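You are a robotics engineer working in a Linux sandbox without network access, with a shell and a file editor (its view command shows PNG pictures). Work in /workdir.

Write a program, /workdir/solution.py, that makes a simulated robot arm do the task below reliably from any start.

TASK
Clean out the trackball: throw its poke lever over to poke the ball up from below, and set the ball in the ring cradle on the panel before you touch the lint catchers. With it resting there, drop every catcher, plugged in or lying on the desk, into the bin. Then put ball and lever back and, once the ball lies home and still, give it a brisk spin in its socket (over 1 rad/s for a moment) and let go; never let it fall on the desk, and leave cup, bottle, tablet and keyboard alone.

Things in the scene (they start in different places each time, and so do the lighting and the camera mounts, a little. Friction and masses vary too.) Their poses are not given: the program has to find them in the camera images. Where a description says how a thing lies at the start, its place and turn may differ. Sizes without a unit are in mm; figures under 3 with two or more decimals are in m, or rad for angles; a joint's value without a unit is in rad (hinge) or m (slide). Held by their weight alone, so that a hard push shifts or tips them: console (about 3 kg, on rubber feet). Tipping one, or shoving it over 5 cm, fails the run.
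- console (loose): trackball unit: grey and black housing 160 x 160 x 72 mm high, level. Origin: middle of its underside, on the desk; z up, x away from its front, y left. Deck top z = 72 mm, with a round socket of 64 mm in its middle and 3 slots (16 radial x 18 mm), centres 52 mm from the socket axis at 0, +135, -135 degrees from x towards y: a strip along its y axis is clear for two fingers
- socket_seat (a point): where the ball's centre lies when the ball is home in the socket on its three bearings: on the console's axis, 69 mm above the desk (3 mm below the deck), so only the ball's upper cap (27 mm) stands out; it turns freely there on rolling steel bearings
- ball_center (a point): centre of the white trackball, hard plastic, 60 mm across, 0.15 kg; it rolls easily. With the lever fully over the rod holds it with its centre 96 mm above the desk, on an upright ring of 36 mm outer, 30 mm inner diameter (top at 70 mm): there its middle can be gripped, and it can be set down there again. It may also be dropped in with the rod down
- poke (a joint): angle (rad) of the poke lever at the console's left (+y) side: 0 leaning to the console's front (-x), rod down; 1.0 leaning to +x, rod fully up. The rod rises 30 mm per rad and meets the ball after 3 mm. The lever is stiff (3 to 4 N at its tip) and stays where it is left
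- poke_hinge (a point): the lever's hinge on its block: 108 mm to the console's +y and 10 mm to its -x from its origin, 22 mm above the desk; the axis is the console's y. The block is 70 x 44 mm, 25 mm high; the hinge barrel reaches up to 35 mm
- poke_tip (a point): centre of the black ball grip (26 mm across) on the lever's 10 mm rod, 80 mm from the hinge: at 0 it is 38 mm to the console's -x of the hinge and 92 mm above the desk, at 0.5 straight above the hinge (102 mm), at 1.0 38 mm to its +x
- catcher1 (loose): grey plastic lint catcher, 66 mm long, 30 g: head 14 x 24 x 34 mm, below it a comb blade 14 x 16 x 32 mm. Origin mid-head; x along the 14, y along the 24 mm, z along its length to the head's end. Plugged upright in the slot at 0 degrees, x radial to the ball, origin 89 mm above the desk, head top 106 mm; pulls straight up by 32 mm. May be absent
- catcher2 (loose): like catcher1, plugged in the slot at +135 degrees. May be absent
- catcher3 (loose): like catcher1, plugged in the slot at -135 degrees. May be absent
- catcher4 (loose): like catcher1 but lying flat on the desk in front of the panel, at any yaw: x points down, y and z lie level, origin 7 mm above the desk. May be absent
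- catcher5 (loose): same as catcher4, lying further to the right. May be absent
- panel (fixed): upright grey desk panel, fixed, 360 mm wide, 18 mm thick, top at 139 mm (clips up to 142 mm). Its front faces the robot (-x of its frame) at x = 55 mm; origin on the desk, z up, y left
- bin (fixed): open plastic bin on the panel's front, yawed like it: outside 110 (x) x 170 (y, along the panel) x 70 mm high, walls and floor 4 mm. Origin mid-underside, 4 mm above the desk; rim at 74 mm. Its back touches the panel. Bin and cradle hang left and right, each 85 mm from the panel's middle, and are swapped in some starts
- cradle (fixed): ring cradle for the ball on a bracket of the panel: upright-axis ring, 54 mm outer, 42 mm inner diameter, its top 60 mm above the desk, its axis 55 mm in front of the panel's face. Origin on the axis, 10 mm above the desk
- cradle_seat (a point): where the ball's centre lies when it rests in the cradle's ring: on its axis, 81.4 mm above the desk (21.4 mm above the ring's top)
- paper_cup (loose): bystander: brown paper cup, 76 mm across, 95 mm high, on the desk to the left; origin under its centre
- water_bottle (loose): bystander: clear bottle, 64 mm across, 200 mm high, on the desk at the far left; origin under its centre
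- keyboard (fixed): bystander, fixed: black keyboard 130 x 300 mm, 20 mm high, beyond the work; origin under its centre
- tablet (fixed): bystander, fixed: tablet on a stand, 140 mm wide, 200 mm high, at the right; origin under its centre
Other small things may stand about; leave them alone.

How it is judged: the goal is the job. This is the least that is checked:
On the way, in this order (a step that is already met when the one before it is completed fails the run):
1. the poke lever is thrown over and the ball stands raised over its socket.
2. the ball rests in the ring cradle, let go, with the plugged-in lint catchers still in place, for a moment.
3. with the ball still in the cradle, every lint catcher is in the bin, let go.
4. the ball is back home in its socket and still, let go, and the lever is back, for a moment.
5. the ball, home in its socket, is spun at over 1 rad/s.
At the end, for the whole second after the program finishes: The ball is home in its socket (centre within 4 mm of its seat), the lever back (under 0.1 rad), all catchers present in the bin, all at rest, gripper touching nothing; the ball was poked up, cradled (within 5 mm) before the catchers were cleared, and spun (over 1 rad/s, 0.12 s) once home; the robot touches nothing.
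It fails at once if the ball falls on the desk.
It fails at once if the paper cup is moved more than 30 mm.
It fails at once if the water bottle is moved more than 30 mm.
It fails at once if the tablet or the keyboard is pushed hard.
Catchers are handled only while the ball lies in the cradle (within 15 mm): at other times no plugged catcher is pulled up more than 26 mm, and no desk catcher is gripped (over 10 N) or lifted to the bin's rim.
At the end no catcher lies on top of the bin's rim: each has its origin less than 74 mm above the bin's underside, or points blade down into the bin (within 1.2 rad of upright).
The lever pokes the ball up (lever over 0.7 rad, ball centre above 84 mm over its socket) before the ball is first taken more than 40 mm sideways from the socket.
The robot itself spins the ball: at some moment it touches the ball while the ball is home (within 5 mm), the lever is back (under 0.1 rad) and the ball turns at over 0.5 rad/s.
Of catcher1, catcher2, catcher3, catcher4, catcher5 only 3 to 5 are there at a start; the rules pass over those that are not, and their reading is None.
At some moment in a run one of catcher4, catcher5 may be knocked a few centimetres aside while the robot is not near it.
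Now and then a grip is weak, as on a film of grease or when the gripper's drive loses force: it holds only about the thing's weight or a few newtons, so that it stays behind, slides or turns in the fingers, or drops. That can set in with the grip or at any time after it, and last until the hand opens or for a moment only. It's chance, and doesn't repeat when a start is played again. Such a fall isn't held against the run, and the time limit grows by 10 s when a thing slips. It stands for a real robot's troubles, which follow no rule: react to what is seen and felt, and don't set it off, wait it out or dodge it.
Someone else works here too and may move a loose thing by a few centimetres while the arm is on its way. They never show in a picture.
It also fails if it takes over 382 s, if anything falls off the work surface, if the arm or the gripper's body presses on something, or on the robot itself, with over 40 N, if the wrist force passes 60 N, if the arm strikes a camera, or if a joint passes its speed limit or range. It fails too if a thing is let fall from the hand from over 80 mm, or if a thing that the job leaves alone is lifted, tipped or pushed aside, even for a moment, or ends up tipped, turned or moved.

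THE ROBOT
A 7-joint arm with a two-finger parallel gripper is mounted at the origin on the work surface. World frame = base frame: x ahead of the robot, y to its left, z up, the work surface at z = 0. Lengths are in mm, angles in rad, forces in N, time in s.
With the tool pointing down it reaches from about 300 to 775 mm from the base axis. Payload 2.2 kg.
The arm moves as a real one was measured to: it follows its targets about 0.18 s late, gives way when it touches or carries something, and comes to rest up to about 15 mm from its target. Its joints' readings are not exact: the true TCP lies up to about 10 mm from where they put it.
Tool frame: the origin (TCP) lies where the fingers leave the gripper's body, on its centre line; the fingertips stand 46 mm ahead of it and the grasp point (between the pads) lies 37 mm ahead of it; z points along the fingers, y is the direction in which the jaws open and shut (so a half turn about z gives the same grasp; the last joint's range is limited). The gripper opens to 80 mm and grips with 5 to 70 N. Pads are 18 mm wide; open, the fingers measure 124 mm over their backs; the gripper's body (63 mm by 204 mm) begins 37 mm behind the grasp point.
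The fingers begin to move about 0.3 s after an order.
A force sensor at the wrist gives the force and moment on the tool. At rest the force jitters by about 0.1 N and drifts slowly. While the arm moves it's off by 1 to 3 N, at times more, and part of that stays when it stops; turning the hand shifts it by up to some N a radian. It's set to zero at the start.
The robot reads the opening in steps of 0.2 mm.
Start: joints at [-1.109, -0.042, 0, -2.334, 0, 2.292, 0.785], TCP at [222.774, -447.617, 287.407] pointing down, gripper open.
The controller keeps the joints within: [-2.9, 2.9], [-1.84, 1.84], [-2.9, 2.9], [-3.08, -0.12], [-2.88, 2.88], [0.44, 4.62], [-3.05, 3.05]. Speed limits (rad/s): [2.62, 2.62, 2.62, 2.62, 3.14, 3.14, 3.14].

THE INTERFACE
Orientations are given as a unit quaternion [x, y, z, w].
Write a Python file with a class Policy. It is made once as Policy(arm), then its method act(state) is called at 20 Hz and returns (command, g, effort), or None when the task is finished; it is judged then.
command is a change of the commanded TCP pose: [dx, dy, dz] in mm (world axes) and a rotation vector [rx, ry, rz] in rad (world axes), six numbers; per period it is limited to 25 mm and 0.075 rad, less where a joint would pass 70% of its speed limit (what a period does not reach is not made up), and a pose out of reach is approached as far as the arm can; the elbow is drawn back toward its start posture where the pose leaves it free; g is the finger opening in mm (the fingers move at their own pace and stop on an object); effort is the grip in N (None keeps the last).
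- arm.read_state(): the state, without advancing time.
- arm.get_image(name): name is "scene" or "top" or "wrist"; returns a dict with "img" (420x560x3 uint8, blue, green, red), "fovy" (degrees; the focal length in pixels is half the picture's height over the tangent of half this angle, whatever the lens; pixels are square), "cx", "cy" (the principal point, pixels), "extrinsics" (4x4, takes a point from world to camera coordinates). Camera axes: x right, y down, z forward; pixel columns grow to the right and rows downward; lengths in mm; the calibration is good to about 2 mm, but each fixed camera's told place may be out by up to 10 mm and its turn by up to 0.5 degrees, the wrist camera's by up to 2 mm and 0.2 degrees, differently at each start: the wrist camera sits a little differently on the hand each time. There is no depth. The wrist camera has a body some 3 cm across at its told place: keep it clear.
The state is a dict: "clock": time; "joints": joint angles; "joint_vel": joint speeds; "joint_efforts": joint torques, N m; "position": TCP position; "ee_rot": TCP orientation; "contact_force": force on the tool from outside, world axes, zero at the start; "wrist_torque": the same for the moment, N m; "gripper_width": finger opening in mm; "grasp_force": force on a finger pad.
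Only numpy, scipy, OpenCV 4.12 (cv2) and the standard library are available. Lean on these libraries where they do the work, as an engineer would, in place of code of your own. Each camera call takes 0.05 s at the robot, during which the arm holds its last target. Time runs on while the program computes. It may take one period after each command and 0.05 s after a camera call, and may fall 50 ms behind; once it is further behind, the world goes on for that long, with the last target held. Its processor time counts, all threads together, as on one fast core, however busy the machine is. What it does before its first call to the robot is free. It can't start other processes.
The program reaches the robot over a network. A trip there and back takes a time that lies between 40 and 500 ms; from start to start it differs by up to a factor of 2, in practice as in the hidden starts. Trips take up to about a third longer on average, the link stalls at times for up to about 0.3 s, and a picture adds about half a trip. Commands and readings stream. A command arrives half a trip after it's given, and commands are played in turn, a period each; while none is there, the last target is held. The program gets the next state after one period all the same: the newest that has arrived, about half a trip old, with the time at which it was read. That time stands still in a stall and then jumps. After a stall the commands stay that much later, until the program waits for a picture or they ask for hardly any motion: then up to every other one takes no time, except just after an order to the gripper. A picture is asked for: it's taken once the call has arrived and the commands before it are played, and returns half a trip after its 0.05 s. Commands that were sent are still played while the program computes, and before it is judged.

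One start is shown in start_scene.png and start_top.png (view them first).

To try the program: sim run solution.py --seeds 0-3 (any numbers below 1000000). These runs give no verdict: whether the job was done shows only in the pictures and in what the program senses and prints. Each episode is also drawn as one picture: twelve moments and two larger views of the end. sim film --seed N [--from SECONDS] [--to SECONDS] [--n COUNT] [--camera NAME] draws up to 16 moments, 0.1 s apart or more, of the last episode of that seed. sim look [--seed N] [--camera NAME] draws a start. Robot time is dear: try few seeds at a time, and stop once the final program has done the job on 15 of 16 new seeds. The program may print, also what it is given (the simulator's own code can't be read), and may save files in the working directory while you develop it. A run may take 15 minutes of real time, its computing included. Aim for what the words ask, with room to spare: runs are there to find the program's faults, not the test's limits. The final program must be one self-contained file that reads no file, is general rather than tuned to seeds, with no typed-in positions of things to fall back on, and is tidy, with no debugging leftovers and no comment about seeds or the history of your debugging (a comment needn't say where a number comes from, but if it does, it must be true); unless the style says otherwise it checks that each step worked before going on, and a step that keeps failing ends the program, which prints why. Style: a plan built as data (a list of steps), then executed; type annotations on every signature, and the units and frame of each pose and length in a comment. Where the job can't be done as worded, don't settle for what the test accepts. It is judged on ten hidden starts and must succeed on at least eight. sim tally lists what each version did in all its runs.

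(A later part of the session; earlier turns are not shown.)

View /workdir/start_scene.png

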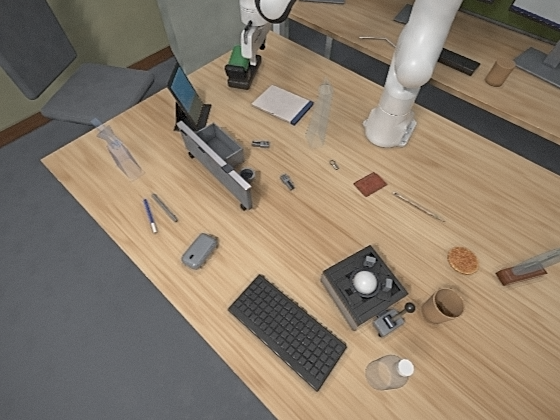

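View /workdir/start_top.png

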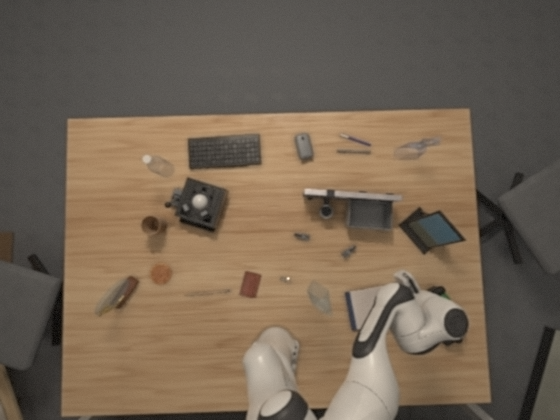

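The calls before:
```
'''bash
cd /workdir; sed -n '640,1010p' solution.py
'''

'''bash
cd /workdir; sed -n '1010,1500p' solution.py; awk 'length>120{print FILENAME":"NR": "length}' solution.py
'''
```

```text
        return self.panel.to_world([0.0, -self.bin_y, CRADLE_SEAT_Z])

    def bin_block(self) -> Solid:
        """The bin with all that is in and under it."""
        y = self.bin_y
        return Solid.box(self.panel, (-BIN_HALF_X, y - BIN_HALF_Y, -20), (BIN_HALF_X, y + BIN_HALF_Y, BIN_RIM_Z))

    def panel_solids(self) -> list[Solid]:
        y, hx, hy = self.bin_y, BIN_HALF_X, BIN_HALF_Y
        walls = [((-hx, y - hy), (4 - hx, y + hy)), ((hx - 4, y - hy), (hx, y + hy)),
                 ((-hx, y - hy), (hx, y - hy + 4)), ((-hx, y + hy - 4), (hx, y + hy))]
        return [Solid.box(self.panel, (PANEL_FACE_X - 3, -PANEL_HALF_Y, 0), (PANEL_BACK_X + 3, PANEL_HALF_Y, 142)),
                *(Solid.box(self.panel, (*low, 4), (*high, BIN_RIM_Z)) for low, high in walls),
                Solid.box(self.panel, (-hx, y - hy, 4), (hx, y + hy, BIN_FLOOR_Z)),
                Solid.box(self.panel, (0, -y, RING_BOTTOM_Z), (0, -y, RING_TOP_Z), RING_RADIUS),
                Solid.box(self.panel, (0, -y - 11, RING_BOTTOM_Z - 6), (PANEL_FACE_X, -y + 11, RING_BOTTOM_Z + 8)),
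                *(Solid.box(self.panel, (42, foot - 12, 0), (86, foot + 12, 22)) for foot in (-140, 140))]

    def housing_solids(self, height: float) -> list[Solid]:
        return [Solid.box(self.console, (-DECK_HALF, -DECK_HALF, 0), (DECK_HALF, DECK_HALF, height)),
                Solid.box(self.console, (-DECK_HALF - 22, -DECK_HALF + 5, 0), (-DECK_HALF, DECK_HALF - 5, 25)),
                Solid.box(self.console, HINGE - (35, 28, 22), HINGE + (35, 22, 13))]

    def lever_solids(self) -> list[Solid]:
        hinge, knob = self.console.to_world([HINGE, knob_centre(self.lever)])
        return [Solid.sphere(knob, KNOB_RADIUS), *(Solid.sphere(p, 8.0) for p in np.linspace(hinge, knob, 6)[1:-1])]

    def solids(self, without: Any = None) -> list[Solid]:
        """All obstacles, except the one to be handled: "ball", "lever", "deck" or a slot's angle."""
        solids = self.panel_solids() + self.housing_solids(DECK_Z - 15 if without == "deck" else DECK_Z)
        solids += [Solid.box(slot_frame(self.console, angle), (-7, -12, DECK_Z), (7, 12, PLUG_TOP_Z))
                   for angle in self.plugged if angle != without]
        if without != "lever":
            solids += self.lever_solids()
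        if without != "ball" and self.ball is not None:
            solids.append(Solid.sphere(self.ball, BALL_RADIUS + 3))
        for foot, radius, height in ((self.bottle, BOTTLE_RADIUS, BOTTLE_HEIGHT), (self.cup, CUP_RADIUS, CUP_HEIGHT)):
            if foot is not None:  # seen from afar only, hence the extra room
                solids.append(Solid.box(Frame(foot, 0.0), (0, 0, 0), (0, 0, height + 5), radius + 12))
        return solids


# ------------------------------------------------------------------------------ arm and servo

PERIOD = 0.05  # s
TURN_RATE, TILT_RATE = 1.1, 0.4  # rad/s; tilting takes the wrist near its singular posture
LINKS = ((0, 333, 0), (0, 0, -1), (0, 316, 1), (82.5, 0, 1), (-82.5, 384, -1), (0, 0, 1), (88, 0, 1))  # a, d (mm), twist
FLANGE_TO_TCP = 66.0  # mm
JOINT_LOW = np.array([-2.9, -1.84, -2.9, -3.08, -2.88, 0.44, -3.05])  # rad
JOINT_HIGH = np.array([2.9, 1.84, 2.9, -0.12, 2.88, 4.62, 3.05])  # rad
JOINT_STEP = np.array([0.055, 0.06, 0.055, 0.06, 0.06, 0.07, 0.085])  # rad per period, well under the controller's cap
JOINT_FRICTION = np.array([0.65, 1.1, 0.65, 1.0, 0.83, 0.6, 0.52])  # N m, measured
JOINT_STIFFNESS = np.diag([40.0, 30.0, 50.0, 25.0, 35.0, 25.0, 10.0])  # N m/rad
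FLANGE_STIFFNESS = np.diag([400.0, 400.0, 400.0, 15.0, 15.0, 15.0])  # N/m and N m/rad
METRIC = np.array([1e-3, 1e-3, 1e-3, 1.0, 1.0, 1.0])  # takes (mm, rad) to (m, rad)


def kinematics(joints: Array, depth: float) -> tuple[Array, Array, Array]:
    """Pose (4x4, mm) and Jacobian (m, rad) of the point `depth` mm ahead of the TCP; joint centres (mm)."""
    pose, axes, origins = np.eye(4), [], []
    for (a, d, twist), angle in zip(LINKS, joints - np.r_[np.zeros(6), np.pi / 4]):
        c, s, level = np.cos(angle), np.sin(angle), 1 - abs(twist)
        pose = pose @ np.array([[c, -s, 0, a], [s * level, c * level, -twist, -d * twist],
                                [s * twist, c * twist, level, d * level], [0, 0, 0, 1]])
        axes.append(pose[:3, 2].copy())
        origins.append(pose[:3, 3].copy())
    pose[:3, 3] += (107.0 + FLANGE_TO_TCP + depth) * pose[:3, 2]
    centres = np.array(origins)
    return pose, np.vstack([np.cross(axes, pose[:3, 3] - centres).T / 1000, np.transpose(axes)]), centres


def pose_gap(point: Array, matrix: Array, from_point: Array, from_matrix: Array) -> Array:
    """Shift (mm) and rotation vector (rad), in world axes, that lead from one pose to another."""
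    return np.r_[point - from_point, Rotation.from_matrix(matrix @ from_matrix.T).as_rotvec()]


def size(gap: Array) -> float:
    """One figure (mm) for a pose gap: its shift, or what its turn amounts to at the hand's ends."""
    return float(max(np.linalg.norm(gap[:3]), 90.0 * np.linalg.norm(gap[3:])))


def unwound(pose: Pose) -> Pose:
    """The same pose with its yaw in the turn that the last joint can reach."""
    middle = np.arctan2(pose.point[1], pose.point[0]) + np.pi / 4
    return replace(pose, yaw=middle + (pose.yaw - middle + np.pi) % (2 * np.pi) - np.pi)


def reachable(pose: Pose, solids: Sequence[Solid], last_resort: bool = False) -> bool:
    """Whether the arm can take a pose with its joints well inside their ranges and its forearm clear.

    Only as a last resort may it come near the singular posture (upper arm upright, hand in line
    with the forearm), where it follows its commands poorly.
    """
    azimuth = np.arctan2(pose.point[1], pose.point[0])
    joints = np.array([azimuth, 0.2, 0.0, -2.2, 0.0, 2.4, azimuth + np.pi / 4 - pose.yaw])
    margin = np.array([0.2, 0.2, 0.2, 0.12, 0.3, 0.2, 0.25])  # rad
    for _ in range(12):
        tool, jacobian, centres = kinematics(joints, GRASP_DEPTH)
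        gap = pose_gap(pose.point, pose.matrix, tool[:3, 3], tool[:3, :3]) * METRIC
        if np.abs(gap).max() < 2e-3:
            forearm = np.vstack([np.linspace(centres[3], centres[4], 6), centres[6]])
            regular = abs(joints[4]) < 1.3 and np.hypot(max(np.pi - joints[5], 0), max(joints[1], 0)) > 0.3
            return bool(np.all((joints > JOINT_LOW + margin) & (joints < JOINT_HIGH - margin))
                        and (regular or last_resort and abs(joints[4]) < 2.4)
                        and forearm[:, 2].min() > 105 and clearance(solids, forearm, 80) > 70)
        step = np.linalg.pinv(jacobian * (1, 1, 0, 1, 1, 1, 1)) @ gap
        joints += step / max(1.0, 2 * np.abs(step).max())
    return False


def timed_path(poses: Sequence[Pose], speed: float) -> list[Pose]:
    """One pose per period along straight legs at up to `speed` (mm/s), with the corners rounded."""
    vectors = np.array([pose.vector for pose in poses])
    legs = np.diff(vectors, axis=0)
    durations = np.max([np.linalg.norm(legs[:, :3], axis=1) / speed, np.abs(legs[:, 3]) / TURN_RATE,
                        np.linalg.norm(legs[:, 4:], axis=1) / TILT_RATE], axis=0)
    times = np.r_[0.0, np.cumsum(durations + 1e-6)]
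    window = np.hanning(7 if speed < 130 else 12)[1:-1]
    ramp = len(window) * PERIOD
    samples = np.arange(-ramp, times[-1] + ramp + PERIOD, PERIOD)
    path = [np.convolve(np.interp(samples, times, column), window / window.sum(), "valid") for column in vectors.T]
    return [Pose.of(vector) for vector in np.transpose(path)[2:]]


class Hand:
    """Steers the hand along reference poses and works the gripper.

    The arm is a soft spring with dry friction in every joint. The command therefore leads the
    reference by most of what it takes to overcome that friction and to carry the load; what
    remains is integrated away while the reference rests.
    """

    def __init__(self, arm: Any) -> None:
        self.arm = arm
        self.state = arm.read_state()
        self.reference = self.pose
        self.sent_point = np.array(self.state["position"], float)  # commanded TCP, mm
        self.sent_matrix = self.reference.matrix
        self.overload = 0.0  # the last step as a multiple of what one period allows
        self.slip_direction = np.zeros(7)  # per joint, -1..1
        self.opening, self.effort = MAX_OPENING, 20.0  # mm, N
        self.load = np.zeros(3)  # force that the hand is to exert, N, world axes
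        self.held: Optional[Array] = None  # points of the thing in the hand; hand frame, mm
        self.least_width = 0.0  # a narrower grip (mm) means that the thing has gone
        self.slips = 0
        view = self.look()
        self.camera = self.pose.to_local(view.eye)  # hand frame, mm
        self.camera_axes = view.extrinsics[:3, :3] @ self.pose.matrix  # takes hand axes to camera axes
        self.body = np.vstack([body_points(), self.camera + sphere_points(27.0)])

    @property
    def pose(self) -> Pose:
        """The pose that the joint readings give."""
        matrix = Rotation.from_quat(self.state["ee_rot"]).as_matrix()
        return unwound(Pose.from_matrix(self.state["position"] + GRASP_DEPTH * matrix[:, 2], matrix))

    def pose_of(self, view: View) -> Pose:
        """The pose that the hand had when a wrist picture was taken."""
        matrix = view.extrinsics[:3, :3].T @ self.camera_axes
        return Pose.from_matrix(view.eye - matrix @ self.camera, matrix)

    @property
    def clock(self) -> float:
        return float(self.state["clock"])

    @property
    def force(self) -> Array:
        return np.array(self.state["contact_force"], float)

    @property
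    def width(self) -> float:
        return float(self.state["gripper_width"])

    def points(self, opening: float, loaded: bool = True) -> Array:
        """Points on the hand at an opening (mm) and, if `loaded`, on what it holds; hand frame, mm."""
        held = [self.held] if loaded and self.held is not None else []
        return np.vstack([self.body, finger_points(opening, -1), finger_points(opening, 1), *held])

    def error(self) -> Array:
        """What the hand lacks to the reference: mm at the grasp point and rad, world axes."""
        now = self.pose
        return pose_gap(self.reference.point, self.reference.matrix, now.point, now.matrix)

    def tick(self) -> Array:
        """The next command."""
        if self.held is not None and self.width < self.least_width:
            self.held, self.load, self.slips = None, np.zeros(3), self.slips + 1
            raise StepFailed("the thing slipped out of the fingers")
        joints = np.asarray(self.state["joints"], float)
        jacobian, at_flange = kinematics(joints, GRASP_DEPTH)[1], kinematics(joints, -FLANGE_TO_TCP)[1]
        behind = np.linalg.pinv(jacobian) @ (self.error() * METRIC)  # rad per joint
        self.slip_direction += 0.4 * (np.clip(behind / 0.002, -1, 1) - self.slip_direction)
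        torque = 0.85 * JOINT_FRICTION * self.slip_direction + jacobian[:3].T @ self.load
        stiffness = JOINT_STIFFNESS + at_flange.T @ FLANGE_STIFFNESS @ at_flange
        lead = jacobian @ np.linalg.solve(stiffness, torque) / METRIC
        matrix = Rotation.from_rotvec(lead[3:]).as_matrix() @ self.reference.matrix
        point = self.reference.point + lead[:3] - GRASP_DEPTH * matrix[:, 2]
        command = pose_gap(point, matrix, self.sent_point, self.sent_matrix)
        joint_step = np.linalg.pinv(kinematics(joints + behind, 0.0)[1]) @ (command * METRIC)
        self.overload = max(np.linalg.norm(command[:3]) / 22, np.linalg.norm(command[3:]) / 0.07,
                            np.abs(joint_step / JOINT_STEP).max())
        command /= max(1.0, self.overload)
        self.book(command)
        return command

    def book(self, change: Array) -> None:
        """Change the pose that the controller is believed to aim at; mm and rad, world axes."""
        self.sent_point = self.sent_point + change[:3]
        self.sent_matrix = Rotation.from_rotvec(change[3:]).as_matrix() @ self.sent_matrix

    def wait(self, duration: float) -> Motion:
        for _ in range(round(duration / PERIOD)):
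            yield self.tick()

    def follow(self, path: Sequence[Pose], force_limit: float = 14.0) -> Motion:
        """Run along a path; if the force changes by more than the limit (N), back up and fail."""
        before, strikes = self.force, 0
        for index, self.reference in enumerate(path):
            strikes = strikes + 1 if np.linalg.norm(self.force - before) > force_limit else 0
            if strikes > 1:
                for self.reference in path[max(index - 16, 0):index][::-1]:
                    yield self.tick()
                raise StepFailed("the hand ran into something")
            yield self.tick()
            if self.overload > 1.5:
                yield self.tick()

    def move(self, goal: Pose, speed: float) -> Motion:
        """Straight move at `speed` (mm/s)."""
        yield from self.follow(timed_path([self.reference, goal], speed))

    def settle(self, tolerance: float, patience: float = 2.5) -> Motion:
        """Hold the reference until the hand rests within `tolerance` mm, for at most `patience` s more."""
        yield from self.wait(0.45)
        last, read_at, calm = self.error(), self.clock, 0
        for _ in range(round(patience / PERIOD)):
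            yield self.tick()
            if self.clock == read_at:  # the link has stalled
                continue
            error = self.error()
            slow = size(error - last) < 10.0 * (self.clock - read_at)  # 10 mm/s
            last, read_at, calm = error, self.clock, calm + 1 if slow and size(error) < tolerance else 0
            if calm > 2:
                break
            if slow and np.linalg.norm(self.force) < 7.0:
                at_tcp = error[:3] - GRASP_DEPTH * np.cross(error[3:], self.reference.matrix[:, 2])
                self.book(-1.3 * PERIOD * np.r_[at_tcp, error[3:]])

    def set_fingers(self, opening: float, effort: float) -> Motion:
        """Order an opening (mm) and a grip (N), and wait until the fingers have stopped."""
        self.opening, self.effort = opening, effort
        first = last = self.width
        ordered = changed = self.clock
        while self.clock < ordered + 3.0:
            yield self.tick()
            if abs(self.width - last) > 0.7:
                last, changed = self.width, self.clock
            if (abs(last - first) > 2 or abs(last - opening) < 2) and self.clock > changed + 0.3:
                return

    def release(self, opening: float) -> Motion:
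        self.held, self.load = None, np.zeros(3)
        yield from self.set_fingers(opening, self.effort)

    def look(self, camera: str = "wrist") -> View:
        return View(self.arm.get_image(camera))

    def eye_at(self, eye: Array, yaw: float, pitch: float = 0.0, roll: float = 0.0) -> Pose:
        """The pose that puts the wrist camera at a world point (mm)."""
        pose = Pose(eye, yaw, pitch, roll)
        return pose.moved(-pose.matrix @ self.camera)


# ------------------------------------------------------------------------------------- planning

@dataclass(frozen=True)
class Approach:
    """A way to work on something: hand poses from the contact outward, and the opening (mm)."""
    poses: Sequence[Pose]
    opening: float
    cost: float = 0.0  # lower is preferred

    @staticmethod
    def along(contact: Pose, shifts: Sequence[Any], opening: float, cost: float) -> Approach:
        """An approach whose further poses lie at the given shifts (world, mm) from the contact."""
        contact = unwound(contact)
        return Approach([contact, *(contact.moved(shift) for shift in shifts)], opening, cost)

    def swept(self) -> list[Pose]:
        """Poses about 10 mm apart along the way."""
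        return [a.moved(share * (b.point - a.point)) for a, b in zip(self.poses, self.poses[1:])
                for share in np.linspace(0, 1, 2 + int(np.linalg.norm(b.point - a.point) / 10))[1:]]


def choose(hand: Hand, options: Iterable[Approach], solids: Sequence[Solid], wanted: float, least: float,
           bystanders: Sequence[Solid] = (), load: Optional[Array] = None,
           loaded: bool = True, last_resort: bool = False) -> Optional[Approach]:
    """The best reachable approach, weighing its cost against the room (mm) it leaves below `wanted`.

    None if no approach leaves `least` mm. `load` is world points (mm) that leave with the hand.
    """
    best, best_cost = None, np.inf
    for option in sorted(options, key=lambda option: option.cost):
        if option.cost >= best_cost:
            break
        contact = option.poses[0]
        needed = max(least, wanted * (1 - (best_cost - option.cost) / 3))
        points = contact.to_world(hand.points(option.opening, loaded))
        room = min(clearance(solids, points, wanted), points[:len(hand.body), 2].min())
        if room < needed:
            continue
        shifts = np.array([pose.point - contact.point for pose in option.swept()])[:, None]
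        room = min(room, clearance(solids, (points + shifts).reshape(-1, 3), wanted))
        if room < needed:
            continue
        if load is not None and clearance(solids, (load + shifts).reshape(-1, 3), 3.0) < clearance(solids, load, 3.0) - 0.5:
            continue
        cost = option.cost + 3 * (1 - room / wanted) + (2.0 if clearance(bystanders, points, 8.0) < 8.0 else 0.0)
        if cost < best_cost and all(reachable(pose, solids, last_resort) for pose in (contact, option.poses[-1])):
            best, best_cost, best_room = option, cost, room
    return best


def turn_cost(hand: Hand, pose: Pose) -> float:
    """A small cost for turning the hand from where it is to a pose's yaw."""
    return 0.12 * abs(unwound(pose).yaw - hand.reference.yaw)


def catcher_grips(hand: Hand, catcher: Catcher) -> list[Approach]:
    """Grips on a lying catcher, across it or from end to end, with the fingertips down on the desk."""
    across = [(x, twist, catcher.width_at(x) + 22 + 40 * abs(twist), cost + 1.5 * abs(twist))
              for x, cost in ((8, 0.0), (-3, 0.15), (32, 0.3), (-13, 0.6), (44, 0.7))
              for twist in (0, -0.2, 0.2, -0.4, 0.4)]
    lengthwise = [((BLADE_END - HEAD_HALF_LENGTH) / 2, np.pi / 2, MAX_OPENING, 0.7)]
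    options = []
    for (x, twist, opening, cost), flip, pitch, roll in itertools.product(
            across + lengthwise, (0, np.pi), (0, -0.25, 0.25, -0.5, 0.5, -0.75, 0.75), (0, -0.17, 0.17)):
        if roll and twist:
            continue
        height = TIP_DEPTH * (np.cos(pitch) + abs(np.sin(pitch))) + abs(np.sin(roll)) * (opening / 2 + 10)
        point = catcher.frame.to_world([x, 0.0, height])
        contact = Pose(point, catcher.frame.yaw + twist + flip, pitch, roll)
        lean = -np.sin(pitch) * np.array([np.cos(contact.yaw), np.sin(contact.yaw), 0.0])
        cost += 0.8 * abs(pitch) + 4 * abs(roll) + turn_cost(hand, contact)
        options.append(Approach.along(contact, [65 * (lean + UP)], opening, cost))
        if abs(pitch) > 0.3:
            out = 45 * lean / np.linalg.norm(lean) + 4 * UP
            options.append(Approach.along(contact, [out, out + 65 * (lean + UP)], opening, cost + 0.3))
    return options


def catcher_press(hand: Hand, catcher: Catcher, solids: Sequence[Solid], side: float) -> tuple[Pose, float]:
    """The roomiest pose, and its opening (mm), with one fingertip (side -1 or +1) on top of a catcher."""
    def pressing(choice: Array) -> tuple[Pose, float]:
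        x, yaw, pitch, roll, opening = choice
        pose = Pose(catcher.frame.to_world([x, 0.0, catcher.height]), yaw, pitch, roll)
        tips = pose.to_world(grid([-9, 9], side * (opening / 2 + np.array([0, 12])), [TIP_DEPTH]))
        touch = np.average(tips, axis=0, weights=np.exp(tips[:, 2].min() - tips[:, 2]))
        return unwound(pose.moved(pose.point - np.r_[touch[:2], tips[:, 2].min()])), opening

    def badness(choice: Array) -> float:
        pose, opening = pressing(choice)
        points = pose.to_world(hand.points(opening))
        room = min(clearance(solids, points, 12.0), points[:len(hand.body), 2].min() - 4.0,
                   2 * (points[:, 2].min() - catcher.frame.origin[2] - 5.0))
        wound = abs(pose.yaw - np.arctan2(pose.point[1], pose.point[0]) - np.pi / 4)
        cost = -room + 2 * abs(pose.pitch) + 2 * abs(pose.roll) + abs(choice[0] - 10) / 15 + 50 * max(wound - 2.5, 0.0)
        return cost + 10.0 * (room > -4 and not reachable(pose, solids, last_resort=True))

    bounds = [(4 - HEAD_HALF_LENGTH, BLADE_END - 4), (-np.pi, np.pi), (-0.9, 0.9), (-0.55, 0.55), (0.0, MAX_OPENING)]
    return pressing(differential_evolution(badness, bounds, popsize=12, maxiter=40, polish=False).x)
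```

```text
    return pressing(differential_evolution(badness, bounds, popsize=12, maxiter=40, polish=False).x)


def catcher_drags(hand: Hand, catcher: Catcher, solids: Sequence[Solid]) -> list[Approach]:
    """Ways to drag a catcher toward the open under one fingertip: contact, end of the drag, way out."""
    body = catcher.points()
    near = [solid for solid in solids if solid.distances(body).min() < 190]
    options = []
    for side in (-1, 1):
        contact, opening = catcher_press(hand, catcher, near, side)
        for turn, length in itertools.product(np.arange(0, 2 * np.pi, np.pi / 12), (30, 55, 80)):
            shift = length * np.array([np.cos(turn), np.sin(turn), 0.0])
            if clearance(near, (body + np.linspace(shift / 8, shift, 8)[:, None]).reshape(-1, 3), 2.0) < clearance(near, body, 2.0) - 0.5:
                continue
            cost = 2.0 - clearance(near, body + shift + 50 * UP, 80.0) / 40 + length / 200
            for out in (70 * UP, 20 * UP - 60 * contact.matrix[:, 2]):
                options.append(Approach.along(contact, [shift, shift + out], opening, cost))
    return options


def in_sight(hand: Hand, pose: Pose, targets: Array) -> bool:
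    """Whether world points (mm) show in the wrist picture from a pose, clear of the fingers."""
    x, y, z = (pose.to_local(targets) - hand.camera).T
    along, across = np.arctan2(-x, z), np.arctan2(y, np.hypot(x, z))
    return bool(np.all((along > -0.14) & (along < 0.68) & (np.abs(across) < 0.6)))


def unhidden_share(eye: Array, targets: Array, solids: Sequence[Solid]) -> float:
    """The share of world points (mm) that no solid hides from an eye."""
    rays = targets + np.linspace(0.02, 0.6, 24)[:, None, None] * (eye - targets)
    gaps = np.min([solid.distances(rays.reshape(-1, 3)) for solid in solids], axis=0)
    return float(np.mean(gaps.reshape(rays.shape[:2]).min(0) > 3.0))


# -------------------------------------------------------------------------------------- the job

TRAVEL_SPEED, CARRY_SPEED, CLOSE_SPEED = 280.0, 200.0, 60.0  # mm/s
BALL_WEIGHT = 1.5  # N
WORK_AREA = Area.around((520.0, 0.0), 330.0, 640.0, 4.0)  # the desk in front of the robot, within its reach


class Job:
    """The steps of the job. Each looks before it acts, so that it can be tried again after a failure."""

    def __init__(self, arm: Any) -> None:
        self.hand = Hand(arm)
        self.start = self.hand.reference  # from here the arm hides nothing from the top camera
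        self.scene: Scene
        self.panel_at_cradle: Frame  # the panel's frame as it reads with the hand over the cradle
        self.console_from_above: Frame  # the console's frame as it reads with the hand over it
        self.bare_deck: Optional[tuple[View, Frame]] = None  # the console before any catcher was pulled
        self.way_out: Sequence[Pose] = []  # leads from the place of work back into the open
        self.refuted: list[Array] = []  # where a close look showed no catcher after all (world, mm)
        self.drops = 0  # how often the hand has gone to the bin

    # Moving about

    def travel(self, goal: Pose, speed: float = TRAVEL_SPEED) -> Motion:
        """Go to a pose in the open by the lowest path that keeps clear of everything."""
        hand, goal = self.hand, unwound(goal)
        points = hand.points(max(hand.width, hand.opening))
        solids = self.scene.solids()

        def room(poses: Sequence[Pose]) -> float:
            return clearance(solids, np.vstack([pose.to_world(points) for pose in poses]), 22.0)

        ends = (hand.reference, goal)
        wanted = room(ends) - 2.0
        tried = []
        for height in np.arange(min(pose.point[2] for pose in ends), 330.0, 20.0):
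            raised = [pose.moved(max(height - pose.point[2], 0.0) * UP) for pose in ends]
            path = timed_path([ends[0], *raised, goal], speed)
            middle = [pose for pose in path[::2]
                      if min(np.linalg.norm((pose.point - end.point)[:2]) for end in ends) > 50]
            tried.append((min(room(path[::2]) - wanted, room(middle) - 20.0 if middle else 0.0), path))
            if tried[-1][0] >= 0:
                break
        yield from hand.follow(max(tried, key=lambda entry: entry[0])[1] if tried else timed_path(ends, speed))

    def enter(self, approach: Approach, tolerance: Optional[float] = 1.2, speed: float = TRAVEL_SPEED) -> Motion:
        """Go to an approach's outer end and in to its contact, there to settle within `tolerance` mm."""
        if self.hand.held is None:
            self.hand.opening = approach.opening
        yield from self.travel(approach.poses[-1], speed)
        yield from self.hand.settle(2.5, 5.0)
        if size(self.hand.error()) > 7:
            raise StepFailed("the arm does not reach its pose")
        self.way_out = approach.poses[1:]
        yield from self.hand.follow(timed_path(approach.poses[::-1], CLOSE_SPEED))
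        yield from self.hand.wait(0.7) if tolerance is None else self.hand.settle(tolerance)

    def leave(self, speed: float = 100.0) -> Motion:
        """Go back out the way the hand came in."""
        if self.way_out:
            yield from self.hand.follow(timed_path([self.hand.reference, *self.way_out], speed), 25.0)
        self.way_out = []

    def recover(self) -> Motion:
        """After a failure: get into the open, keeping hold of what is in the hand."""
        self.hand.load = np.zeros(3) if self.hand.held is None else self.hand.load
        yield from self.leave(CLOSE_SPEED)

    def pick(self, options: Iterable[Approach], without: Any, what: str, wanted: float = 12.0,
             loaded: bool = True) -> Approach:
        """The best approach among all obstacles but `without`; `loaded` counts the held thing as part of the hand."""
        approach = choose(self.hand, options, self.scene.solids(without), wanted, 1.0, loaded=loaded)
        if approach is None:
            raise StepFailed(f"there is no room for the hand to {what}")
        return approach

    def grip(self, effort: float, widths: tuple[float, float], points: Array) -> Motion:
        """Close on a thing whose width (mm) lies between `widths`; `points` are on it (world, mm)."""
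        hand, opening = self.hand, self.hand.opening
        yield from hand.set_fingers(0.0, effort)
        width, force = hand.width, float(hand.state["grasp_force"])
        if not widths[0] < width < widths[1] or force < 0.4 * effort:
            yield from hand.release(opening)
            raise StepFailed(f"the fingers closed to {width:.0f} mm with {force:.0f} N")
        hand.held, hand.least_width = hand.pose.to_local(points), min(width - 8.0, widths[0])

    # Looking

    def look_from(self, pose: Pose, speed: float = TRAVEL_SPEED) -> Motion:
        yield from self.travel(pose, speed)
        yield from self.hand.settle(10.0, 4.0)
        return self.hand.look()

    def look_at(self, targets: Array, eyes: Sequence[Array], yaw: float) -> Motion:
        """Picture of `targets` from the first of `eyes` (both world, mm) that the arm can serve.

        The hand stays as near to `yaw` (rad) as it can: pictures agree best when they are taken alike.
        """
        hand, solids = self.hand, self.scene.solids()
        for eye in eyes:
            poses = [unwound(hand.eye_at(eye, yaw + turn, pitch))
                     for turn in np.arange(0, 2 * np.pi, np.pi / 8) for pitch in (0.0, 0.2, 0.4, 0.6)]
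            for pose in sorted(poses, key=lambda pose: abs(pose.yaw - yaw) + 0.8 * pose.pitch):
                if (in_sight(hand, pose, targets) and reachable(pose, solids + self.scene.clutter)
                        and clearance(solids, pose.to_world(hand.points(MAX_OPENING))) > 18):
                    return (yield from self.look_from(pose))
        raise StepFailed("the wrist camera cannot be brought to where it would see")

    def view_console(self, yaw: float) -> Motion:
        """Measure the console from above with the hand at `yaw` (rad); returns the picture."""
        hand, scene = self.hand, self.scene
        for _ in range(3):
            aimed = scene.console
            eye = aimed.origin + (48 * np.cos(yaw), 48 * np.sin(yaw), 290.0)
            poses = (unwound(hand.eye_at(eye + rise * UP, yaw + turn)) for turn in (0, 0.5, -0.5) for rise in (0, 40))
            pose = next((pose for pose in poses if reachable(pose, scene.solids())
                         and clearance(scene.solids(), pose.to_world(hand.points(MAX_OPENING))) > 10), None)
            if pose is None:
                raise StepFailed("the console is out of reach")
            view = yield from self.look_from(pose, TRAVEL_SPEED if hand.held is None else CARRY_SPEED)
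            scene.console = measure_console(view, aimed)
            self.console_from_above = scene.console
            if np.linalg.norm(scene.console.origin - aimed.origin) < 15:
                break
        return view

    def ball_height(self, view: View) -> float:
        """Height (mm) of the ball's centre over the console's underside; it must be on the socket's axis."""
        console = self.scene.console
        centre, score = measure_ball(view, console.to_world([0, 0, (BALL_HOME_Z + BALL_RAISED_Z) / 2]), 12.0, 20.0)
        x, y, z = console.to_local(centre)
        if score < 0.3 or np.hypot(x, y) > 5:
            self.scene.ball = None
            raise StepFailed("the ball is not in the middle of its socket")
        self.scene.ball = console.to_world([0, 0, BALL_RAISED_Z if z > 92 else z])
        return float(z)

    def view_cradle(self) -> Motion:
        """Look down at cradle and bin; returns the picture."""
        scene = self.scene
        eye = scene.panel.to_world([0.0, -0.6 * scene.bin_y, 290.0])
        return (yield from self.look_from(self.hand.eye_at(eye, scene.panel.yaw, 0.3)))

    def check_cradled(self) -> Motion:
        """The ball must lie in the cradle."""
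        scene = self.scene
        scene.panel = self.panel_at_cradle
        centre, score = measure_ball((yield from self.view_cradle()), scene.cradle_seat, 12.0, 0.0)
        if score < 0.2 or np.linalg.norm(centre - scene.cradle_seat) > 6:
            scene.ball = None
            raise StepFailed("the ball is not in the cradle")
        scene.ball = scene.cradle_seat

    def survey(self) -> Motion:
        """Find console, panel and bystanders from above, then measure the panel closely."""
        top = self.hand.look("top")
        console = find_console(top, WORK_AREA, np.arange(-1.4, 1.41, 0.07), 0.0, True)
        panel, bin_y = find_panel(top, WORK_AREA, np.arange(-0.7, 0.71, 0.035))
        scene = self.scene = Scene(console, panel, bin_y, find_bottle(top, WORK_AREA, console),
                                   find_cup(top, WORK_AREA, console), console.to_world([0, 0, BALL_HOME_Z]))
        scene.clutter = find_clutter(top, scene)
        view = yield from self.look_from(self.hand.eye_at(panel.to_world([0.0, 0.0, 400.0]), panel.yaw, 0.3))
        rough, _ = find_panel(view, Area.around(panel.origin, 160.0, 260.0, 3.0), panel.yaw + np.arange(-0.07, 0.08, 0.035))
        scene.panel = measure_panel(view, rough, bin_y, known_height=False)
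        top_error = (scene.panel.origin - panel.origin) * (1, 1, 0)  # the top camera's, much the same everywhere
        scene.console = replace(console, origin=console.origin + top_error)
        scene.ball, scene.bottle, scene.cup = (None if point is None else point + top_error
                                               for point in (scene.ball, scene.bottle, scene.cup))
        view = yield from self.view_cradle()
        scene.panel = self.panel_at_cradle = measure_panel(view, scene.panel, bin_y, known_height=True)

    # The lever

    def throw_lever(self, goal: float) -> Motion:
        """Lower the open fingers around the lever's grip and carry it along its arc to `goal` (rad)."""
        hand, scene = self.hand, self.scene
        opening, sense = 48.0, 1.0 if goal > 0.5 else -1.0

        scene.lever = measure_lever((yield from self.view_console(scene.console.yaw)), scene.console)
        start, end = scene.console.to_world(knob_centre([scene.lever, goal]))
        past, options = 1.25 * (end - start), []
        for side, twist, pitch in itertools.product((-1, 1), (0, -0.2, 0.2, -0.4, 0.4, -0.6, 0.6), (0, -0.25, 0.25)):
            pose = Pose(start - 4 * UP, scene.console.yaw + side * np.pi / 2 + twist, pitch)
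            cost = 1.5 * abs(twist) + abs(pitch) + turn_cost(hand, pose)
            options.append(Approach.along(pose, [past, past + 60 * UP, 60 * UP], opening, cost))
        contact = self.pick(options, "lever", "work the lever", 18.0).poses[0]
        yield from self.enter(Approach([contact, contact.moved(50 * UP)], opening), 2.0)
        push = sense * scene.console.matrix[:, 0]
        jaw = contact.matrix[:, 1] * np.sign(contact.matrix[:, 1] @ push)
        knobs = scene.console.to_world(knob_centre(np.linspace(scene.lever, goal + 0.08 * sense, 9)))
        knobs[:, 2] += np.linspace(-4, 5, 9)  # the grip rolls down the pad that pushes it
        arc = [replace(contact, point=knob + (opening / 2 - KNOB_RADIUS) * jaw) for knob in knobs]
        self.way_out = [arc[4].moved(60 * UP)]
        yield from hand.move(arc[0], CLOSE_SPEED)
        hand.load = 3.5 * push
        yield from hand.follow(timed_path(arc, 45.0), 20.0)
        yield from hand.wait(0.7)
        hand.load = np.zeros(3)
        scene.lever = goal
        free = replace(contact, point=scene.console.to_world(knob_centre(goal)) + 4 * UP)
        self.way_out = [free, free.moved(50 * UP)]
        yield from self.leave(CLOSE_SPEED)

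    def check_lever(self, goal: float, ball_z: float) -> Motion:
        """The lever must stand at `goal` (rad), and the ball's centre at `ball_z` (mm) over the socket."""
        scene = self.scene
        view = yield from self.view_console(scene.console.yaw)
        scene.lever = measure_lever(view, scene.console)
        if abs(scene.lever - goal) > 0.065:
            raise StepFailed(f"the lever stands at {scene.lever:.2f} rad")
        height = self.ball_height(view)
        if abs(height - ball_z) > 7:
            raise StepFailed(f"the ball's centre is {height:.0f} mm high")

    # The ball

    def ball_grips(self, centre: Array, yaw: float, rise: float) -> list[Approach]:
        """Grips about a ball's centre (world, mm), preferably at `yaw` (rad), left `rise` mm straight up."""
        options = []
        for turn, pitch, roll in itertools.product(np.arange(-np.pi, np.pi, np.pi / 16), (0, -0.3, 0.3, -0.5, 0.5), (0, -0.2, 0.2)):
            contact = Pose(centre, yaw + turn, pitch, roll).backed(1.5)
            cost = abs(np.sin(turn)) + 0.5 * abs(pitch) + 2 * abs(roll) + 2 * turn_cost(self.hand, contact)
            options.append(Approach.along(contact, [rise * UP], MAX_OPENING, cost))
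        return options

    def search_ball(self) -> Motion:
        """Find a stray ball: from above until it has stopped rolling, then with the wrist camera."""
        yield from self.travel(self.start)
        rough = find_ball(self.hand.look("top"), WORK_AREA)
        for _ in range(12):
            yield from self.hand.wait(1.0)
            before, rough = rough, find_ball(self.hand.look("top"), WORK_AREA)
            if np.linalg.norm(rough - before) < 5:
                break
        for spread in (32.0, 10.0):
            view = yield from self.look_at(rough + sphere_points(35.0), [rough * (1, 1, 0) + z * UP for z in (300, 350)], 0.0)
            rough, score = measure_ball(view, rough, spread, 1.5 * spread)
        if score < 0.25:
            raise StepFailed("the ball is not to be seen")
        self.scene.ball = rough

    def take_ball(self, yaw: float) -> Motion:
        """Grip the ball where it was last seen, preferably with the hand at `yaw` (rad), and lift it."""
        hand, scene = self.hand, self.scene
        centre = scene.ball
        yield from self.enter(self.pick(self.ball_grips(centre, yaw, 55.0), "ball", "grip the ball"))
        yield from self.grip(30.0, (55.0, 65.0), centre + sphere_points(BALL_RADIUS))
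        hand.load = BALL_WEIGHT * UP
        yield from self.leave(CLOSE_SPEED)
        scene.ball = None

    def set_ball_down(self, seat: Array, yaw: float) -> Motion:
        """Set the held ball on a ring, its centre at `seat` (world, mm), preferably at `yaw` (rad)."""
        hand = self.hand
        contact = self.pick(self.ball_grips(seat, yaw, 55.0), "ball", "set the ball down", loaded=False).poses[0]
        contact = replace(contact, point=seat - contact.matrix @ (hand.held.mean(0) * (1, 0, 1)))
        yield from self.enter(Approach([contact.moved(9 * UP), contact.moved(55 * UP)], MAX_OPENING), 1.2, CARRY_SPEED)
        yield from hand.move(contact.moved(-3 * UP), 30.0)
        hand.load = np.zeros(3)
        yield from hand.wait(0.6)
        yield from hand.release(MAX_OPENING)
        self.scene.ball = seat
        yield from self.leave(CLOSE_SPEED)

    def fetch_ball(self) -> Motion:
        """Make sure where the ball lies, and take it, unless it is in the hand already."""
        scene = self.scene
        if self.hand.held is not None:
            return
        if scene.ball is not None and np.linalg.norm(scene.console.to_local(scene.ball)[:2]) < 10:
            yield from self.check_over_socket()
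            yield from self.take_ball(scene.console.yaw)
            return
        if scene.ball is not None and np.linalg.norm(scene.ball - scene.cradle_seat) < 15:
            yield from self.check_cradled()
        else:
            yield from self.search_ball()
        yield from self.take_ball(scene.panel.yaw)

    def ball_to_cradle(self) -> Motion:
        yield from self.fetch_ball()
        yield from self.set_ball_down(self.scene.cradle_seat, self.scene.panel.yaw)

    def ball_to_socket(self) -> Motion:
        scene = self.scene
        yield from self.fetch_ball()
        yield from self.view_console(scene.console.yaw)
        yield from self.set_ball_down(scene.console.to_world([0.0, 0.0, BALL_RAISED_Z]), scene.console.yaw)

    def check_over_socket(self) -> Motion:
        self.ball_height((yield from self.view_console(self.scene.console.yaw)))

    def spin_ball(self) -> Motion:
        """Press the shut fingertips lightly on the ball's top and flick them across it."""
        hand, scene = self.hand, self.scene
        hand.opening = 0.0
        yield from self.view_console(scene.console.yaw)
        top = scene.console.to_world([0.0, 0.0, BALL_HOME_Z + BALL_RADIUS])
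        flick = -scene.console.matrix[:, 1]  # away from the lever
        touch = Pose(top + TIP_DEPTH * UP - 10 * flick, scene.console.yaw)
        yield from self.enter(Approach.along(touch.moved(6 * UP), [30 * UP], 0.0, 0.0))
        touch, free = hand.reference.moved(-6 * UP), hand.force
        for depth in (5.0, 8.0, 11.0, 14.0):
            yield from hand.move(touch.moved(-depth * UP), 25.0)
            yield from hand.wait(0.6)
            if (hand.force - free)[2] > 2.5:
                break
        else:
            raise StepFailed("the fingertips do not feel the ball")
        start, readings = hand.reference, []
        end = start.moved(40 * flick)
        self.way_out = [end.moved(20 * flick + 50 * UP)]
        for command in itertools.chain(hand.follow(timed_path([start, end, *self.way_out], 95.0)), hand.wait(0.6)):
            force = hand.force - free
            readings.append((hand.clock, (hand.pose.point - top) @ flick, force[2], -force @ flick))
            yield command
        clock, travelled, pressure, drag = np.transpose(readings)
        fast = np.r_[np.diff(travelled) > 1.5 * BALL_RADIUS * np.diff(clock), False]  # over 1.5 rad/s
        rolling = fast & (travelled < 12) & (pressure > 0.8)
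        # The ball is plain white, so its turning is felt: a skidding fingertip drags as hard as it presses.
        if np.diff(clock)[rolling[:-1]].sum() < 0.15 or drag[rolling].sum() > 0.75 * pressure[rolling].sum():
            raise StepFailed("the flick was not felt to turn the ball briskly")

    def let_ball_run_out(self) -> Motion:
        yield from self.hand.wait(8.0)

    # The catchers

    def drop_in_bin(self) -> Motion:
        """Carry the held catcher into the bin, low over its floor, and let go."""
        hand, scene = self.hand, self.scene
        opening = min(hand.width + 18.0, MAX_OPENING)
        spot = (-32.0, 32.0, 0.0)[self.drops % 3]  # mm along the bin, so that the catchers spread out
        self.drops += 1
        options = []
        for flip, pitch, x, y, gap in itertools.product(
                (0, np.pi), (0.3, 0.45, 0.15, 0.0, -0.3), (0, -9, 9), (spot, spot / 2, 0.0), (18.0, 26.0, 42.0)):
            pose = Pose(np.zeros(3), scene.panel.yaw + flip, pitch)
            body = pose.to_world(hand.held)
            if gap + body[:, 2].mean() - body[:, 2].min() > 60:  # mm: it would fall too far
                continue
            middle = np.r_[(body.min(0) + body.max(0))[:2] / 2, body[:, 2].min()]
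            contact = pose.moved(scene.panel.to_world([x, scene.bin_y + y, BIN_FLOOR_Z + gap]) - middle)
            cost = abs(abs(pitch) - 0.3) + abs(x) / 40 + abs(y - spot) / 60 + gap / 30 + turn_cost(hand, contact)
            options.append(Approach.along(contact, [(95 - gap) * UP], opening, cost))
        approach = self.pick(options, None, "reach into the bin")
        self.way_out = []
        yield from self.travel(approach.poses[-1], CARRY_SPEED)
        yield from hand.settle(4.0, 1.0)
        self.way_out = approach.poses[1:]
        yield from hand.move(approach.poses[0], 90.0)
        yield from hand.wait(0.3)
        yield from hand.release(opening)
        yield from self.leave(125.0)

    def read_slots(self) -> Motion:
        """Look straight down into each slot, to see which hold a catcher."""
        scene, filled = self.scene, []
        view = yield from self.view_console(scene.console.yaw)
        self.bare_deck = self.bare_deck or (view, scene.console)
        for angle in SLOT_ANGLES:
            slot = slot_frame(scene.console, angle)
            if np.linalg.norm((view.eye - slot.origin)[:2]) > 18:
                view = yield from self.look_at(slot.to_world(grid([-10, 10], [-20, 20], [DECK_Z])),
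                                               [slot.origin + z * UP for z in (290, 330)], scene.console.yaw)
            if slot_is_filled(view, slot):
                filled.append(angle)
        scene.plugged = filled

    def clear_slots(self) -> Motion:
        """Pull the plugged catchers and drop them into the bin."""
        scene = self.scene
        if self.hand.held is not None:
            yield from self.drop_in_bin()
        if self.hand.slips and self.bare_deck:
            yield from self.clear_deck()
        yield from self.read_slots()
        while scene.plugged:
            yield from self.view_console(self.plug_grip().poses[0].yaw)
            yield from self.enter(self.plug_grip())
            body = grid([-7, 7], [-12, 12], np.linspace(40, PLUG_TOP_Z, 6))  # slot frame, mm
            yield from self.grip(25.0, (10.0, 29.0), slot_frame(scene.console, scene.plugged[0]).to_world(body))
            yield from self.leave(CLOSE_SPEED)
            yield from self.drop_in_bin()
            scene.plugged.pop(0)

    def clear_deck(self) -> Motion:
        """Bin a catcher that has slipped out of the fingers onto the console's deck, if one shows."""
        scene = self.scene
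        view = yield from self.view_console(scene.console.yaw)
        shown = lighter_on_deck(view, scene.console, *self.bare_deck)
        area = Area.around(scene.console.origin, 130.0, 130.0, 2.0)
        for catcher in find_catchers(view, shown, area, scene.console.origin[2] + DECK_Z)[:1]:
            yield from self.lift_catcher(catcher, self.pick(catcher_grips(self.hand, catcher), "deck", "grip a catcher on the deck"))
            yield from self.drop_in_bin()

    def check_slots_empty(self) -> Motion:
        yield from self.read_slots()
        if self.scene.plugged:
            raise StepFailed("a catcher is still plugged in")

    def plug_grip(self) -> Approach:
        """A grip on the head of the first plugged catcher, left straight up."""
        angle = self.scene.plugged[0]
        slot = slot_frame(self.scene.console, angle)
        contacts = [Pose(slot.to_world([0, 0, PLUG_ORIGIN_Z + 3]), slot.yaw + k * np.pi / 2) for k in range(4)]
        return self.pick([Approach.along(contact, [62 * UP], 50.0 - 10 * (k % 2), 0.3 * abs(np.sin((contact.yaw - self.scene.panel.yaw) / 2)))
                          for k, contact in enumerate(contacts)], angle, "grip a plugged catcher", 8.0)

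    def see_catchers(self, view: View, area: Area) -> list[Catcher]:
        """The catchers lying in an area, after bringing console and panel into register with the picture."""
        scene = self.scene
        console, share = fit_outline(view, DECK_EDGES, self.console_from_above, (10, 4, 2), known_height=True)
        near = np.linalg.norm(console.origin - self.console_from_above.origin) < 9
        scene.console = console if share > 0.45 and near else self.console_from_above
        scene.panel = self.panel_at_cradle
        ball, score = measure_ball(view, scene.cradle_seat, 10.0, 0.0)
        if score > 0.3:
            scene.panel = replace(scene.panel, origin=scene.panel.origin + ball - scene.cradle_seat)
        scene.ball = scene.cradle_seat
        pose, past_hand = self.hand.pose_of(view), view.grey.copy()
        for side in (-1, 1):
            blank(view, past_hand, pose.to_world(finger_points(self.hand.width, side)), 10)
        past_hand[-25:] = np.nan  # the gripper's body
        shown = past_hand.copy()
        for solid in scene.solids():
            blank(view, shown, solid.hull(), round(2.0 + 3.0 * view.focal / (view.eye[2] - BIN_RIM_Z)))
        return [catcher for catcher in find_catchers(view, shown, area, scene.console.origin[2])
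                if np.all(np.isfinite(view.sample(past_hand, catcher.points())))
                and scene.panel.to_local(catcher.middle)[0] < PANEL_FACE_X + 10
                and clearance([*scene.solids(), scene.bin_block()], catcher.points()) > -5.0]

    def scan_desk(self) -> Motion:
        """The first catcher that shows on the desk, from above, beside the console or under the cradle, or None."""
        panel, console = self.scene.panel, self.scene.console
        front = grid([NEAREST_X, panel.origin[0] - 10], [min(panel.origin[1] - 130, -330), console.origin[1] - 120], [0])
        gap = panel.to_world(grid([-130, 40], [HANG_Y + 40, PANEL_HALF_Y + 90], [0]))
        under = self.scene.cradle_seat * (1, 1, 0) + grid([-30, 30], [-30, 30], [0])
        views = [(front, [front.mean(0) + (x, 0, z) for z in (450, 500, 560) for x in (0, 50)]),
                 (gap, [gap.mean(0) + (x, 0, z) for z in (310, 360) for x in (0, 40)]),
                 (under, [under.mean(0) + (x, 0, z) for x in (-170, -140, -110, -80) for z in (240, 290)])]
        for targets, eyes in views:
            view = yield from self.look_at(targets, eyes, panel.yaw)
            catchers = self.see_catchers(view, Area.around((NEAREST_X + 180, -50.0), 200.0, 420.0, 2.0))
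            for catcher in catchers:
                if sum(np.linalg.norm(catcher.middle - place) < 25 for place in self.refuted) < 2:
                    return catcher
        return None

    def examine(self, catcher: Catcher) -> Motion:
        """Look at a catcher from close by, from where the least of it is hidden.

        Returns it and its neighbours, nearest first; nothing if it is no longer there.
        """
        solids, body = self.scene.solids(), catcher.points()
        offsets = [np.zeros(3)] + [out * np.array([np.cos(turn), np.sin(turn), 0.0])
                                   for out in (60, 130) for turn in np.arange(0, 2 * np.pi, np.pi / 4)]
solution.py:378: 125
solution.py:686: 121
solution.py:955: 124
solution.py:1022: 138
solution.py:1206: 124
solution.py:1263: 132
solution.py:1279: 126
solution.py:1437: 133
solution.py:1450: 142
solution.py:1479: 121
solution.py:1502: 125
solution.py:1523: 125
solution.py:1525: 121
solution.py:1547: 127
solution.py:1587: 123
solution.py:1592: 123
```

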